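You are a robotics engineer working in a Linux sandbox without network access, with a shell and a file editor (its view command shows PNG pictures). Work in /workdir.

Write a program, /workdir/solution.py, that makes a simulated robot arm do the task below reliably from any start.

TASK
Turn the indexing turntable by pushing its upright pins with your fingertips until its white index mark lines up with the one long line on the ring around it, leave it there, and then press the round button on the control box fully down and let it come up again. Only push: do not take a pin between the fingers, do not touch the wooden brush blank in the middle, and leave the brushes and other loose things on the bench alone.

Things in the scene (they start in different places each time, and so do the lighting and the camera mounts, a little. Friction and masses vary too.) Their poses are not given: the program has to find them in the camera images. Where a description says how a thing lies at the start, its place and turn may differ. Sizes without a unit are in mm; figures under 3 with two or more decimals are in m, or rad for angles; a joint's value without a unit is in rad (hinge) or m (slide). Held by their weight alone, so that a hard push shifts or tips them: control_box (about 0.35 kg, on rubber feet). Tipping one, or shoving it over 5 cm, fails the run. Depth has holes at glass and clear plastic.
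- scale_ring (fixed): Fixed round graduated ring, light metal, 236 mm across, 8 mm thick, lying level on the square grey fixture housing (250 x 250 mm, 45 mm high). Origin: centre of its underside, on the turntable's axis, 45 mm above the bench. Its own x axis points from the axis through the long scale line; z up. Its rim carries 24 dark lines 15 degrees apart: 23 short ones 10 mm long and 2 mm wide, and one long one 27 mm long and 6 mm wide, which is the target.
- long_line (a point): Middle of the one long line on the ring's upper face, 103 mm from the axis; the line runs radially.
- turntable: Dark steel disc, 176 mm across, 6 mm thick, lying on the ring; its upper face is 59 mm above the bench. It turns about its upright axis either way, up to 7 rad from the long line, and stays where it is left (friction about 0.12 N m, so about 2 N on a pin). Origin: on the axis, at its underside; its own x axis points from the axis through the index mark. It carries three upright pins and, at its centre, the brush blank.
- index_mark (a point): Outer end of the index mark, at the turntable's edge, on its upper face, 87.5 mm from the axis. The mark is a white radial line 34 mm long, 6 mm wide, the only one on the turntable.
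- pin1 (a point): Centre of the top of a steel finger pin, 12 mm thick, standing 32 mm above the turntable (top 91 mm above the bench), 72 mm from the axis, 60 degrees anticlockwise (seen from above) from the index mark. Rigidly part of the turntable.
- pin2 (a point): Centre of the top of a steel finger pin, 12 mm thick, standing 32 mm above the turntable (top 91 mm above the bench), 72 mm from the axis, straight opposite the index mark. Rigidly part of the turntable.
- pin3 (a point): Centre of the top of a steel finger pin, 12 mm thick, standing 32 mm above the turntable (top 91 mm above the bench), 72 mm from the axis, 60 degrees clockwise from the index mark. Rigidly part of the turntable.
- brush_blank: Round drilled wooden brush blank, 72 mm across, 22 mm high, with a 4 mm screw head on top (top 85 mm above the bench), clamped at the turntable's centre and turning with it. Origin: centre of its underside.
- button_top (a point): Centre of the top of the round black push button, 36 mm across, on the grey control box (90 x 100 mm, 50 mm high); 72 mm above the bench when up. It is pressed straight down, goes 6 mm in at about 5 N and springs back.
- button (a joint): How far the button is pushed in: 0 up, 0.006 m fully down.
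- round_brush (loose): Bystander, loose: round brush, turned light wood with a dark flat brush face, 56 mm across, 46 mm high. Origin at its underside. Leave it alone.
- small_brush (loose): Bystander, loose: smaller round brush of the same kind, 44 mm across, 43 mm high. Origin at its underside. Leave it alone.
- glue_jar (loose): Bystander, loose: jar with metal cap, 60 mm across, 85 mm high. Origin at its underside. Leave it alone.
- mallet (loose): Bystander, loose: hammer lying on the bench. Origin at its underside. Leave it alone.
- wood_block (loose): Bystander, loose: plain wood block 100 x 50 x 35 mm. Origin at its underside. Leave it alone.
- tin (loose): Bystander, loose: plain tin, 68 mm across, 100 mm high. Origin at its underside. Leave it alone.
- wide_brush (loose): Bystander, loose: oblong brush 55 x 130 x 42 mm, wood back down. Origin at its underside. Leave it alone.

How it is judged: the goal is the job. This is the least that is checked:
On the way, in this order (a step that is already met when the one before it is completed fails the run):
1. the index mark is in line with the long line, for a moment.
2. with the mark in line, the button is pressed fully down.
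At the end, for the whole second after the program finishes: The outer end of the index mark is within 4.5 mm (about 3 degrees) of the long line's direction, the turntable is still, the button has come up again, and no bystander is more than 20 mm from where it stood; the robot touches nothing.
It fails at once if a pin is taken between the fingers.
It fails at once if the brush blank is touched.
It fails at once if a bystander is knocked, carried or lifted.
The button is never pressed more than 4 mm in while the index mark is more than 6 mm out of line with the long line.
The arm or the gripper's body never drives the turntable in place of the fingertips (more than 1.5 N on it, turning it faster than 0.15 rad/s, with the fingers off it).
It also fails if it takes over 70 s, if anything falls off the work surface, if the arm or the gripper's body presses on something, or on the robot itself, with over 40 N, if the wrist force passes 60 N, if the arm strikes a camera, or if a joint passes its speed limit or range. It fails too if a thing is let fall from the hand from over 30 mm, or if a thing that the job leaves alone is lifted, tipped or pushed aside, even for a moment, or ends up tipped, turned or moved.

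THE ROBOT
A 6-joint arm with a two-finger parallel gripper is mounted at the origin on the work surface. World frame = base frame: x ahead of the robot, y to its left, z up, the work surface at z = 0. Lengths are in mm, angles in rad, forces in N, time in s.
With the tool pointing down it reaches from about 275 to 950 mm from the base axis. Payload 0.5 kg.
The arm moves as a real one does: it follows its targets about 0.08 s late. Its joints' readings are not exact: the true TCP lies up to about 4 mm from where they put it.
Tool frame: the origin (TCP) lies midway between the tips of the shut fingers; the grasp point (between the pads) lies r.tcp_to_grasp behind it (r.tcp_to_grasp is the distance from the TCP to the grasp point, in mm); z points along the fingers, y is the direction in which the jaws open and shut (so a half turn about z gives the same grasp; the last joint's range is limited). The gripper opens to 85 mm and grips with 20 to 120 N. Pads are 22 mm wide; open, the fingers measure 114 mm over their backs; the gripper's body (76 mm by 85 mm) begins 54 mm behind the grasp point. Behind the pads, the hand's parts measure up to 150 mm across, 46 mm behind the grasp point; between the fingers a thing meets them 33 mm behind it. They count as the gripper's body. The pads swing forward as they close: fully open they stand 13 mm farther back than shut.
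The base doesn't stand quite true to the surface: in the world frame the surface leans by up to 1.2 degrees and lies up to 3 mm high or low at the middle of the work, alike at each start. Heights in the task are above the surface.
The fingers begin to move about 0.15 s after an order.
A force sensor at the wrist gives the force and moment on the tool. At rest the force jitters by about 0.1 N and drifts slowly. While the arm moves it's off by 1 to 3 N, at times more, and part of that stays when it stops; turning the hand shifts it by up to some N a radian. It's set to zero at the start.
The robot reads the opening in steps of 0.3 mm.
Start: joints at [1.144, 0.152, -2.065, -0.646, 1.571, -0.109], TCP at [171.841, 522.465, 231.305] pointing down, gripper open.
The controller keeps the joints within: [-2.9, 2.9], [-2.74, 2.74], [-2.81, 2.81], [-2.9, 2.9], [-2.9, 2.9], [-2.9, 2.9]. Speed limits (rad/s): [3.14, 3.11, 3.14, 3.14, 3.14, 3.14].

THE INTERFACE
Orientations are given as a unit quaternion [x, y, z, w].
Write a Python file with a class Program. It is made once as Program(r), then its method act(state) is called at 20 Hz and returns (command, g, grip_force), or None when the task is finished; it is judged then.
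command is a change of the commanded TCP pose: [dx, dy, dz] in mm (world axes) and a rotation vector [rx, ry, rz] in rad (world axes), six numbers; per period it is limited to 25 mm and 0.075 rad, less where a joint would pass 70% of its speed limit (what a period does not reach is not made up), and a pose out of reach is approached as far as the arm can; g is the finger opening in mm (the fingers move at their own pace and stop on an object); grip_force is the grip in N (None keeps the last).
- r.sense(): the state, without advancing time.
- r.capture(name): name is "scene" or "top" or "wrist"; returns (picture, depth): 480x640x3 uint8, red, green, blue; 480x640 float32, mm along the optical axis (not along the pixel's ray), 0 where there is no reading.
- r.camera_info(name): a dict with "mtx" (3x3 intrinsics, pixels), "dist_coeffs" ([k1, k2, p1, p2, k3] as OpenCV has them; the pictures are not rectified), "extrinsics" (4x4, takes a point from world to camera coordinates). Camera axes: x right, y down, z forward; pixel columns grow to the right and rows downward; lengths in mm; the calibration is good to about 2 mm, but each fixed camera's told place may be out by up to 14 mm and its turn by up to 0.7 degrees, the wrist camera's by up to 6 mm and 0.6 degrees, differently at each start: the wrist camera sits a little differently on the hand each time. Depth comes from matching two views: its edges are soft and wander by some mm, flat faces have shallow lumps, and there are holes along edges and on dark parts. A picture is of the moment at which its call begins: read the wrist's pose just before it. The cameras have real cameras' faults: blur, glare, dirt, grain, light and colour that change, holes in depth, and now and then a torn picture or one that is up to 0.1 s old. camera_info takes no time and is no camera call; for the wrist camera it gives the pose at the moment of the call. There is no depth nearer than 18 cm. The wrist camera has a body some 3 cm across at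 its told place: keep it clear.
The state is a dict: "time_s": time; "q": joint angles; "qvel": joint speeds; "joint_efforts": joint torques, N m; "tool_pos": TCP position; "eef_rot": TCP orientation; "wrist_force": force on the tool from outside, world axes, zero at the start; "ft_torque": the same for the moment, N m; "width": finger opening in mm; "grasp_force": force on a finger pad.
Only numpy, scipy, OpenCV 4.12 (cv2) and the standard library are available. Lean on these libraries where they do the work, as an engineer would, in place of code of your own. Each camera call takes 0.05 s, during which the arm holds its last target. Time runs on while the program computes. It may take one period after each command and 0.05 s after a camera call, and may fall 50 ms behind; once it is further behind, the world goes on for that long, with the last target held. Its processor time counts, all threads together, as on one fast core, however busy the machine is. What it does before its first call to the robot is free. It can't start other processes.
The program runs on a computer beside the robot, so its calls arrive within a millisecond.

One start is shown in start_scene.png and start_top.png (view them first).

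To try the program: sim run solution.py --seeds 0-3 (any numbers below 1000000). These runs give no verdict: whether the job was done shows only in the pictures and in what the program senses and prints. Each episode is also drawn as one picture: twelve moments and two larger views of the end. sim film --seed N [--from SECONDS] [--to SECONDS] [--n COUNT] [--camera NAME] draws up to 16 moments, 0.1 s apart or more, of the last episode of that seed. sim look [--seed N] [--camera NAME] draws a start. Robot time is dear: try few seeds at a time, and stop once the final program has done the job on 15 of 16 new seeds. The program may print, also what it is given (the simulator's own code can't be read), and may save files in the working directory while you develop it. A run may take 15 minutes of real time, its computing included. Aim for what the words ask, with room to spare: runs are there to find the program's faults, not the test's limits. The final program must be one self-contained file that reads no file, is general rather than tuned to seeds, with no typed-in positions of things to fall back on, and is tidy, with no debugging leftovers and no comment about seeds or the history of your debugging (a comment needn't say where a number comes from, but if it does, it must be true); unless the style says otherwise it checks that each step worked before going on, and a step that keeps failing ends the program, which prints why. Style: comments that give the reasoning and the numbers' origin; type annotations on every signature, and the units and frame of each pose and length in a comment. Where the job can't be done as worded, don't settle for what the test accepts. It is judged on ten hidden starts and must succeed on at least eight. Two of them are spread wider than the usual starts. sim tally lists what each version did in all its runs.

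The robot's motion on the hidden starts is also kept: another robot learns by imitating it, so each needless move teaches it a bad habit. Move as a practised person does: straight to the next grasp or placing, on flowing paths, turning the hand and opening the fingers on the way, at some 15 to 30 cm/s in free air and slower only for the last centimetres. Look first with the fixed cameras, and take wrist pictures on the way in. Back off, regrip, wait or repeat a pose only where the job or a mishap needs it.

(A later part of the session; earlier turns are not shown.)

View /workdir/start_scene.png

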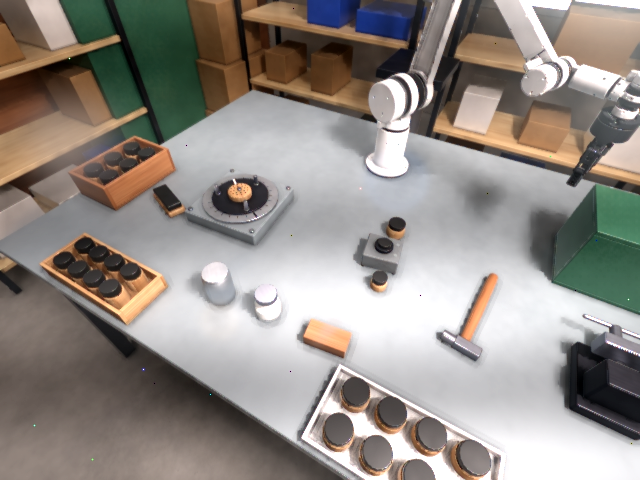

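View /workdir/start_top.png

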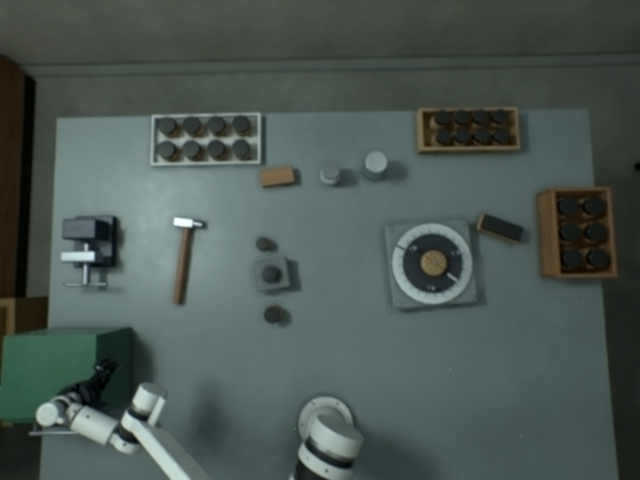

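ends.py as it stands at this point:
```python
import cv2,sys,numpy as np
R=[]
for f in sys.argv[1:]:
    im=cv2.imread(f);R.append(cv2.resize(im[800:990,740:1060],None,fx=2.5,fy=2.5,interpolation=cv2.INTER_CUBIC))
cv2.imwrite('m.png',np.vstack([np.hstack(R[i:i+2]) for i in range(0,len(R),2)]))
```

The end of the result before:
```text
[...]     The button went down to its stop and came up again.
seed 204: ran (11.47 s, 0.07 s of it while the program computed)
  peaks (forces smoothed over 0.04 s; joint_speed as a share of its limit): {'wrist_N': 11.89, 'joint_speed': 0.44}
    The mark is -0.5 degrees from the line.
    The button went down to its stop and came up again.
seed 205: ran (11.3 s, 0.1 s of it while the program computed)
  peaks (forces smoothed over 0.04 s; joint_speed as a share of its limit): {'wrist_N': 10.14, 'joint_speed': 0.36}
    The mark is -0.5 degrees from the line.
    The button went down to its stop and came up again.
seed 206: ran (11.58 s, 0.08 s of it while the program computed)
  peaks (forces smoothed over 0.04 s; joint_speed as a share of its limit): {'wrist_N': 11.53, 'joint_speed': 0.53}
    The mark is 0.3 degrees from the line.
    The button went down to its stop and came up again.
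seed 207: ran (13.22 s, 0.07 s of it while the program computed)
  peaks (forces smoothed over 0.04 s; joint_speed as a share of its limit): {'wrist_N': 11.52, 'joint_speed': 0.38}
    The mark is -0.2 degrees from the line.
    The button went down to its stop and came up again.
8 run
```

```bash
cd /workdir; sim run solution.py --seeds 208-215 | grep -v -e drawn -e printed; sim tally; sed -i 's/fx=2.5,fy=2.5/fx=1.55,fy=1.55/; s/i+2/i+4/; s/len(R),2/len(R),4/' ends.py; python3 ends.py pics/film_*_2[01][0-9].png; sed -n '1,/^class Program/p' solution.py
```

View /workdir/m.png

```text
seed 208: ran (11.52 s, 0.07 s of it while the program computed)
  peaks (forces smoothed over 0.04 s; joint_speed as a share of its limit): {'wrist_N': 10.73, 'joint_speed': 0.44}
    The mark is 0.7 degrees from the line.
    The button went down to its stop and came up again.
seed 209: ran (13.32 s, 0.07 s of it while the program computed)
  peaks (forces smoothed over 0.04 s; joint_speed as a share of its limit): {'wrist_N': 10.09, 'joint_speed': 0.45}
    The mark is 0.2 degrees from the line.
    The button went down to its stop and came up again.
seed 210: ran (11.22 s, 0.07 s of it while the program computed)
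  peaks (forces smoothed over 0.04 s; joint_speed as a share of its limit): {'wrist_N': 9.96, 'joint_speed': 0.44}
    The mark is -0.4 degrees from the line.
    The button went down to its stop and came up again.
seed 211: ran (12.28 s, 0.08 s of it while the program computed)
  peaks (forces smoothed over 0.04 s; joint_speed as a share of its limit): {'wrist_N': 11.41, 'joint_speed': 0.36}
    The mark is 0.3 degrees from the line.
    The button went down to its stop and came up again.
seed 212: ran (13.29 s, 0.09 s of it while the program computed)
  peaks (forces smoothed over 0.04 s; joint_speed as a share of its limit): {'wrist_N': 10.23, 'joint_speed': 0.37}
    The mark is 0.1 degrees from the line.
    The button went down to its stop and came up again.
seed 213: ran (13.42 s, 0.07 s of it while the program computed)
  peaks (forces smoothed over 0.04 s; joint_speed as a share of its limit): {'wrist_N': 10.84, 'joint_speed': 0.37}
    The mark is -0.2 degrees from the line.
    The button went down to its stop and came up again.
seed 214: ran (12.08 s, 0.08 s of it while the program computed)
  peaks (forces smoothed over 0.04 s; joint_speed as a share of its limit): {'wrist_N': 10.62, 'joint_speed': 0.44}
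    The mark is -1.1 degrees from the line.
    The button went down to its stop and came up again.
seed 215: ran (12.07 s, 0.07 s of it while the program computed)
  peaks (forces smoothed over 0.04 s; joint_speed as a share of its limit): {'wrist_N': 11.17, 'joint_speed': 0.44}
    The mark is -0.0 degrees from the line.
    The button went down to its stop and came up again.
8 run
version 1, grab.py: 2 runs, on seeds 0-1; peak wrist force 0 N, highest fall 0 mm, largest shift of a thing to be left alone 0 mm
version 2, grab.py: 13 runs, on seeds 2-13,105; peak wrist force 0 N, highest fall 0 mm, largest shift of a thing to be left alone 0 mm
version 3, dev.py: 2 runs, on seeds 0-1; peak wrist force 5 N, highest fall 0 mm, largest shift of a thing to be left alone 0 mm
version 4, dev.py: 2 runs, on seeds 0-1; peak wrist force 17 N, highest fall 0 mm, largest shift of a thing to be left alone 0 mm
version 5, dev.py: 6 runs, on seeds 2-7; peak wrist force 29 N, highest fall 0 mm, largest shift of a thing to be left alone 0 mm
version 6, fault.py: 2 runs, on seeds 7-8; peak wrist force 12 N, highest fall 0 mm, largest shift of a thing to be left alone 0 mm
version 7, solution.py: 8 runs, on seeds 100-107; peak wrist force 11 N, highest fall 0 mm, largest shift of a thing to be left alone 0 mm
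version 8, solution.py as it stands: 16 runs, on seeds 200-215; peak wrist force 12 N, highest fall 0 mm, largest shift of a thing to be left alone 0 mm
"""Turn the indexing turntable to its long line with a fingertip, then press the button.

A fixed camera finds the fixture, the button and the two lines. On the way in, the wrist
camera refines them. The shut fingers come down behind a pin and sweep it round with the back
of one pad, the hand turning with the table, until the wrist camera shows the lines meeting.
The button is then pressed by feel.

Lengths are in mm, angles in rad, forces in N and times in s. Positions are in the world frame
unless a comment says otherwise. A "bearing" is an angle about the turntable's axis and a "yaw"
is the direction of the tool's x axis, both anticlockwise from world x. The tool always points
down. A "foot" is the point of the bench under a thing's centre; "heights" count from there.
"""
from dataclasses import dataclass
from typing import Any, Generator, Optional

import cv2
import numpy as np
from scipy import ndimage
from scipy.optimize import least_squares
from scipy.spatial.transform import Rotation

Array = np.ndarray
Order = tuple[Array, float, float]  # pose change (mm, rad; world), opening (mm), grip (N)
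Steps = Generator[Order, None, Any]
Zone = tuple[float, float, float]  # a flat ring: inner radius, outer radius, height (mm)

# Radii and heights from the task's description, mm.
DISC_RADIUS, DISC_HEIGHT, RING_RADIUS, RING_HEIGHT = 88.0, 59.0, 118.0, 53.0
PIN_CIRCLE, PIN_HEIGHT = 72.0, 91.0
BUTTON_HEIGHT, BOX_HEIGHT, BUTTON_STROKE = 72.0, 50.0, 6.0
# Zones by which a height map shows each thing, however it is turned. They keep clear of the
# edges, where depth is soft.
FIXTURE_ZONES = ((0, 28, 81), (45, 85, DISC_HEIGHT), (92, 115, RING_HEIGHT), (185, 200, 0))
BOX_ZONES = ((0, 13, BUTTON_HEIGHT), (26, 40, BOX_HEIGHT), (75, 85, 0))
# Round outlines in a picture: radius, height, height where the dark wall faces the camera
# (all mm), and 1 if it is lighter outside or -1 if darker.
FIXTURE_RIMS = ((DISC_RADIUS, DISC_HEIGHT, RING_HEIGHT, 1),
                (RING_RADIUS, RING_HEIGHT, RING_HEIGHT, -1))

PERIOD = 0.05  # s
PIN_OFFSET = 19.7  # mm along tool y to a pin on a shut finger's back; measured in wrist pictures
PUSH_CIRCLE = np.sqrt(PIN_CIRCLE ** 2 - PIN_OFFSET ** 2)  # mm; centres the pin on the finger
PUSH_HEIGHT = 76.0  # mm; half way up the pin, so well clear of the disc
CLEAR_HEIGHT = PIN_HEIGHT + 15.0  # mm; from here up the tips pass over the pins and the tin
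LOOK_HEIGHT = 150.0  # mm; the wrist camera has depth from here and sees past the fingertips
RUN_UP = 14.0 / PIN_CIRCLE  # rad; leaves 14 mm to the pin as the fingers come down
ALIGNED = np.radians(1.8)  # leaves over a degree of the allowed 3 for errors of reading
WRIST_RANGE = 2.7  # rad; the last joint's limit is 2.9
NEAREST_REACH = 300.0  # mm from the base axis; the arm's limit is about 275
FREE_SPEED = 280.0  # mm/s
LIFT_SPEED = 180.0  # mm/s
TURN_RATE = 1.3  # rad/s; a command may ask for 1.5
PRESS_FORCE = 9.0  # N; well over the spring's 5 N, so the button is on its stop
ATTEMPTS = 3
FIXED_CAMERAS = ("top", "scene")  # the top one first, as it sees the lines square on


class Failure(Exception):
    """A step could not be done; the message says why."""


def wrap(angle: Array | float) -> Array | float:
    """The same angle within half a turn of zero."""
    return (angle + np.pi) % (2 * np.pi) - np.pi


def direction(vector: Array) -> float:
    """Angle of a world vector from the x axis, seen from above."""
    return float(np.arctan2(vector[1], vector[0]))


def polar(foot: Array, radius: Array | float, bearing: Array | float,
          height: Array | float) -> Array:
    """World points (..., 3) round a foot; the other arguments are broadcast together."""
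    parts = np.broadcast_arrays(radius * np.cos(bearing), radius * np.sin(bearing), height)
    return foot + np.stack(parts, axis=-1)


def tool_pose(state: dict) -> Array:
    """The 4x4 matrix that takes tool coordinates to world coordinates (mm)."""
    pose = np.eye(4)
    pose[:3, :3] = Rotation.from_quat(state["eef_rot"]).as_matrix()
    pose[:3, 3] = state["tool_pos"]
    return pose


# ---------------------------------------------------------------------------- seeing

class View:
    """One picture with its depth and calibration."""

    def __init__(self, info: dict, picture: Array, depth: Array) -> None:
        self.matrix = np.asarray(info["mtx"], float)
        self.distortion = np.asarray(info["dist_coeffs"], float)
        pose = np.linalg.inv(info["extrinsics"])
        self.axes, self.place = pose[:3, :3], pose[:3, 3]  # of the camera; world, mm
        self.grey = cv2.cvtColor(picture, cv2.COLOR_RGB2GRAY).astype(np.float32)
        self.depth = depth  # mm along the optical axis

    def project(self, points: Array) -> Array:
        """Pixels (..., 2) of world points (..., 3)."""
        local = (points.reshape(-1, 3) - self.place) @ self.axes
        pixels = cv2.projectPoints(local, np.zeros(3), np.zeros(3), self.matrix,
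                                   self.distortion)[0]
        return pixels.reshape(points.shape[:-1] + (2,)).astype(np.float32)

    def rays(self, pixels: Array) -> Array:
        """World directions (n, 3) through pixels (n, 2), scaled to 1 mm of depth."""
        flat = cv2.undistortPoints(pixels[:, None].astype(np.float32), self.matrix,
                                   self.distortion)[:, 0]
        return np.c_[flat, np.ones(len(flat))] @ self.axes.T

    def sample(self, points: Array) -> Array:
        """Grey levels at a grid of world points (rows, columns, 3); NaN where unseen."""
        return cv2.remap(self.grey, self.project(points), None, cv2.INTER_LINEAR,
                         borderValue=np.nan)

    def cloud(self, stride: int) -> Array:
        """World points (n, 3) of every stride-th pixel that has depth."""
        rows, columns = stride * np.array(np.nonzero(self.depth[::stride, ::stride]))
        return self.place + self.rays(np.c_[columns, rows]) * self.depth[rows, columns, None]

    def hide(self, corners: Array) -> None:
        """Mark as unseen what lies behind the convex body with these world corners."""
        hull = cv2.convexHull(self.project(corners).astype(np.int32))
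        cv2.fillConvexPoly(self.grey, hull, np.nan)


def mount_error(view: View, state: dict) -> Optional[Array]:
    """True less told place of the wrist camera (tool frame, mm), from the open fingers.

    The fingers are too near for depth, so they show as two holes whatever the light. The rays
    to the middles of their two tip edges, laid through the known tips, meet at the camera.
    """
    holes = cv2.morphologyEx((view.depth == 0).astype(np.uint8), cv2.MORPH_OPEN, np.ones((5, 5)))
    holes[:, holes.shape[1] // 2] = 0  # parts the fingers even if the palm shows between them
    labels = cv2.connectedComponents(holes)[1]
    pose = tool_pose(state)
    lhs, rhs = np.zeros((3, 3)), np.zeros(3)
    for side in (-1, 1):
        # Tool frame: open, the tips stand 13 mm back; 40 mm back is well inside the pad.
        tip, pad = (pose[:3] @ [0, side * state["width"] / 2, z, 1] for z in (-13, -40))
        column, row = view.project(pad).astype(int)
        nearby = labels[row - 30:row + 30, column - 30:column + 30]  # 30 px are about 9 mm here
        if not nearby.any():
            return None
        finger = labels == np.bincount(nearby[nearby > 0]).argmax()
        top = int(np.argmax(finger.sum(axis=1) >= 12))  # half the 24 px that a tip is thick
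        # In the pictures the tip edge is 60 px long, and the hole 2 px wider than the finger.
        runs = [np.flatnonzero(line) for line in finger[top + 15:top + 46]]
        if not runs or min(map(len, runs)) == 0:
            return None
        inner = np.mean([run[0] + 2 if side > 0 else run[-1] - 2 for run in runs])
        ray = view.rays(np.array([[inner, top + 30]]))[0]
        across = np.eye(3) - np.outer(ray, ray) / (ray @ ray)
        lhs += across
        rhs += across @ tip
    error = (np.linalg.solve(lhs, rhs) - view.place) @ pose[:3, :3]
    return error if np.linalg.norm(error) < 13.0 else None  # more than the mount can be out


def match_zones(heights: Array, cell: float, zones: tuple[Zone, ...]) -> Optional[Array]:
    """Where (row, column) a height map with cells of this size (mm) shows the zones."""
    seen = np.isfinite(heights).astype(np.float32)
    score = np.ones_like(seen)
    for inner, outer, height in zones:
        reach = int(outer / cell)
        radius = cell * np.hypot(*np.mgrid[-reach:reach + 1, -reach:reach + 1])
        kernel = ((radius >= inner) & (radius <= outer)).astype(np.float32)
        kernel /= kernel.sum()
        fits = np.nan_to_num(np.exp(-0.5 * ((heights - height) / 8.0) ** 2))
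        # Holes don't count against a zone as long as a third of it is seen.
        score *= cv2.filter2D(fits, -1, kernel) / np.maximum(cv2.filter2D(seen, -1, kernel), 0.33)
    peak = np.unravel_index(score.argmax(), score.shape)
    if score[peak] < 0.35:  # measured: the things score about 0.7, the clutter up to 0.25
        return None
    weight = np.maximum(score - 0.7 * score[peak], 0)
    labels = ndimage.label(weight)[0]
    return np.array(ndimage.center_of_mass(weight, labels, labels[peak]))


def survey(view: View) -> list[Optional[Array]]:
    """Feet of the fixture and of the button in a fixed camera's depth; None if not found."""
    cell, corner, shape = 5.0, np.array([0.0, -800.0]), (200, 320)  # mm; the bench ahead
    points = view.cloud(1)
    index = np.floor((points[:, :2] - corner) / cell).astype(int)
    inside = np.all((index >= 0) & (index < shape), axis=1)
    points, index = points[inside], index[inside]

    # Bench and camera both lean, so heights are taken from a plane fitted to the bench.
    some = points[::20]
    design, plane = np.c_[some[:, :2], np.ones(len(some))], np.zeros(3)
    for band in (40.0, 15.0, 8.0, 5.0):  # mm
        near = np.abs(design @ plane - some[:, 2]) < band
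        plane = np.linalg.lstsq(design[near], some[near, 2], rcond=None)[0]
    heights = np.full(shape, np.nan, np.float32)
    above = points[:, 2] - points[:, :2] @ plane[:2] - plane[2]
    np.fmax.at(heights, tuple(index.T), above.astype(np.float32))

    feet = []
    for zones in (FIXTURE_ZONES, BOX_ZONES):
        found = match_zones(heights, cell, zones)
        xy = None if found is None else corner + (found + 0.5) * cell
        feet.append(None if xy is None else np.r_[xy, xy @ plane[:2] + plane[2]])
    return feet


def level(view: View, foot: Array, zone: Zone) -> Optional[Array]:
    """The foot, slid along the line of sight until a flat zone lies where the depth has it."""
    inner, outer, height = zone
    points = view.cloud(6)
    radius = np.linalg.norm(points[:, :2] - foot[:2], axis=1)
    z = points[(radius > inner) & (radius < outer), 2]
    if len(z) < 40:
        return None
    sight = foot + [0, 0, height] - view.place
    return foot + sight * (np.median(z) - height - foot[2]) / sight[2]


def fit_rims(view: View, foot: Array, window: float) -> Optional[Array]:
    """Foot of the axis, from the disc's and ring's outlines, sought within window (mm)."""
    bearings = np.linspace(0, 2 * np.pi, 72, endpoint=False)
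    outward = np.c_[np.cos(bearings), np.sin(bearings)]
    edges = []  # rows of x and y from the foot, and the radius that they should have
    for radius, height, wall_height, shade in FIXTURE_RIMS:
        heights = np.where(outward @ (view.place - foot)[:2] > radius, wall_height, height)
        radii = radius + np.linspace(-window, window, 41)
        grey = shade * view.sample(polar(foot, radii[:, None], bearings, heights))
        rise = np.nan_to_num(ndimage.gaussian_filter1d(grey, 1.0, axis=0, order=1, mode="nearest"))
        points = radii[rise.argmax(axis=0), None] * outward
        edges.append(np.c_[points, np.full(len(points), radius)][rise.max(axis=0) > 1.0])
    points, radii = np.vstack(edges)[:, :2], np.vstack(edges)[:, 2]

    # Each edge point votes for the centres that lie its radius away; the winner is refined.
    slack = 1.0 + window / 12  # mm
    centres = window * np.mgrid[-1:1:21j, -1:1:21j].reshape(2, -1).T
    votes = np.abs(np.linalg.norm(points - centres[:, None], axis=2) - radii) < slack
    best = votes.sum(axis=1).argmax()
    if votes[best].sum() < 0.22 * len(bearings) * len(edges):  # the hand can hide over half
        return None
    fit = least_squares(lambda centre: np.linalg.norm(points - centre, axis=1) - radii,
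                        centres[best], loss="cauchy", f_scale=slack / 2, max_nfev=15)
    return foot + np.r_[fit.x, 0.0]


def find_axis(view: View, guess: Array) -> Optional[Array]:
    """Foot of the turntable's axis in a view with depth, given a guess within about 30 mm."""
    foot = fit_rims(view, guess, 36.0)
    if foot is not None:
        foot = level(view, foot, FIXTURE_ZONES[2])
    return None if foot is None else fit_rims(view, foot, 12.0)


def find_button(view: View, guess: Array) -> Optional[Array]:
    """Foot of the button in a wrist view's depth, given a guess within about 15 mm."""
    foot = level(view, guess, BOX_ZONES[1])
    if foot is None:
        return None
    points = view.cloud(3) - foot
    # In depth, the button and its collar form a disc 50 mm across, 12 mm or more above the box.
    raised = points[(np.linalg.norm(points[:, :2], axis=1) < 42.0)
                    & (points[:, 2] > BOX_HEIGHT + 10.0) & (points[:, 2] < BUTTON_HEIGHT + 5.0), :2]
    # A whole disc spreads by half its radius in every direction; a partly hidden one by less.
    if len(raised) < 150 or np.linalg.eigvalsh(np.cov(raised.T))[0] < 10.5 ** 2:
        return None
    return foot + np.r_[raised.mean(axis=0), 0.0]


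def find_stripe(view: View, foot: Array, radii: Array, height: float, shade: int,
                near: Optional[float]) -> Optional[float]:
    """Bearing of a radial stripe 6 mm wide, light (shade 1) or dark (shade -1).

    It is sought within 15 degrees of the bearing near, or all round if that is None. It must
    stand out from both its sides at nearly all the radii (mm), which no pin, shadow edge or
    short line does.
    """
    step = np.radians(0.25)
    flank = int(8.0 / radii.mean() / step)  # samples from the stripe's middle to its sides
    half = flank + (760 if near is None else 60)
    bearings = (near or 0.0) + step * np.arange(-half, half + 1)
    strip = shade * view.sample(polar(foot, radii[:, None], bearings, height))
    strip = ndimage.gaussian_filter1d(strip, flank / 5, axis=1, truncate=2.0)
    middle = strip[:, flank:-flank]
    sides = np.fmax(strip[:, :-2 * flank], strip[:, 2 * flank:])  # one of them may be unseen
    contrast = np.percentile(np.nan_to_num(middle - sides), 25, axis=0)
    bearings, peak = bearings[flank:-flank], int(contrast.argmax())
    rival = contrast[np.abs(wrap(bearings - bearings[peak])) > flank * step].max()
    if contrast[peak] < max(10.0, 1.7 * rival):  # grey levels
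        return None  # faint or ambiguous, as under glare
    weight = np.maximum(contrast - 0.5 * contrast[peak], 0)
    labels = ndimage.label(weight)[0]
    stripe = labels == labels[peak]
    if np.isnan(middle[:, ndimage.binary_dilation(stripe, iterations=2)]).any():
        return None  # partly hidden, so its middle would be misjudged
    return float(np.average(bearings, weights=weight * stripe))


def find_mark(view: View, foot: Array, near: Optional[float] = None) -> Optional[float]:
    """Bearing of the index mark, which runs from 53.5 to 87.5 mm out.

    Its whole length tells it from the pins. Once its bearing is roughly known, the outer end
    that the hand leaves in view is enough.
    """
    radii = np.linspace(57 if near is None else 72, 84, 9)
    return find_stripe(view, foot, radii, DISC_HEIGHT, 1, near)


def find_line(view: View, foot: Array, near: Optional[float] = None) -> Optional[float]:
    """Bearing of the long line, from the part of it that reaches beyond the short ones."""
    return find_stripe(view, foot, np.linspace(100, 112, 9), RING_HEIGHT, -1, near)


class Estimate:
    """A guess, replaced by the median of the three latest readings whenever two of them agree.

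    That way one torn or old picture does no harm.
    """

    def __init__(self, guess: Array | float, spread: float) -> None:
        self.value = guess
        self.spread = spread  # readings this near the median agree; in the value's unit
        self.readings: list[Array | float] = []
        self.sure = False

    def add(self, reading: Array | float | None) -> None:
        """Take in a reading; None stands for a picture that gave none."""
        if reading is None:
            return
        self.readings = self.readings[-2:] + [reading]
        middle = np.median(self.readings, axis=0)
        if sum(np.linalg.norm(r - middle) < self.spread for r in self.readings) >= 2:
            self.value, self.sure = middle, True


# ---------------------------------------------------------------------------- moving

class Glide:
    """A coordinate or point that flows to a goal which may change on the way."""

    def __init__(self, value: Array | float, braking: float) -> None:
        self.braking = braking  # the value's unit per s^2
        self.place(value)

    def place(self, value: Array | float) -> None:
        """Put it at a value, at rest."""
        self.value = np.array(value, float)
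        self.velocity = np.zeros_like(self.value)

    def towards(self, goal: Array | float, top_speed: float, dt: float) -> float:
        """Advance by dt (s) and return the distance that is left."""
        gap = goal - self.value
        distance = max(float(np.linalg.norm(gap)), 1e-9)
        ease = 0.1 * self.braking  # the braking fades out over the last 0.1 s
        speed = min(top_speed, np.sqrt(2 * self.braking * distance + ease ** 2) - ease)
        change = gap / distance * speed - self.velocity
        most = 1.5 * self.braking * dt
        self.velocity = self.velocity + change * most / max(np.linalg.norm(change), most)
        self.value = self.value + self.velocity * dt
        return float(np.linalg.norm(goal - self.value))


@dataclass
class Push:
    """How the hand stands to the turntable during one push."""

    sense: float  # 1 anticlockwise, -1 clockwise
    lead: float  # bearing of the TCP less that of the mark, with the pad on the pin
    twist: float  # yaw less the bearing of the TCP; not wrapped


class Program:
```

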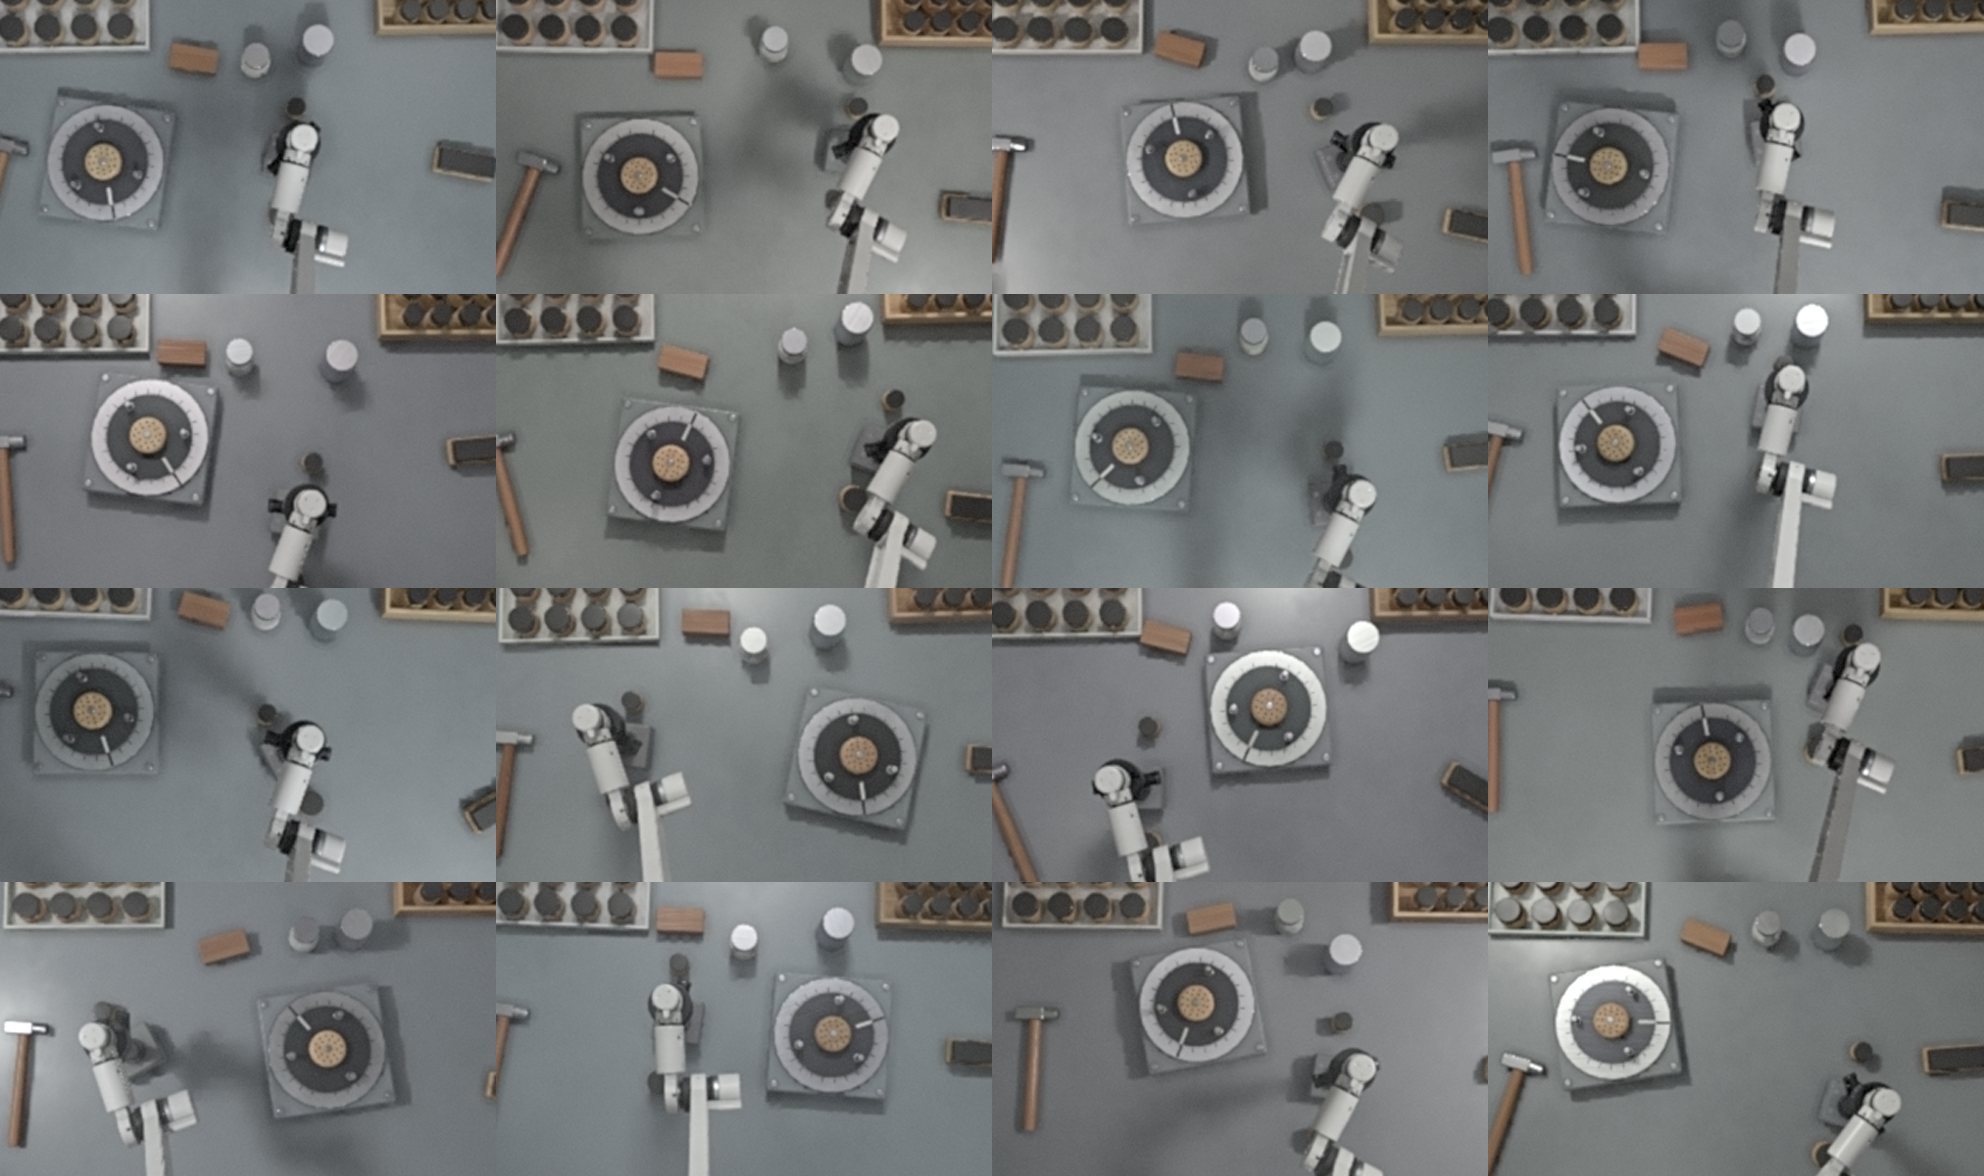

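```bash
cd /workdir; rm -rf d __pycache__ e[1-8].py t[1-6].py ed.py ends.py dev.py fault.py grab.py mk.sh show.py sm.py tr.py vis.py m.png m2.png; ls; sim tally | tail -1
```

```text
pics
solution.py
start_scene.png
start_top.png
version 8, solution.py as it stands: 16 runs, on seeds 200-215; peak wrist force 12 N, highest fall 0 mm, largest shift of a thing to be left alone 0 mm
```

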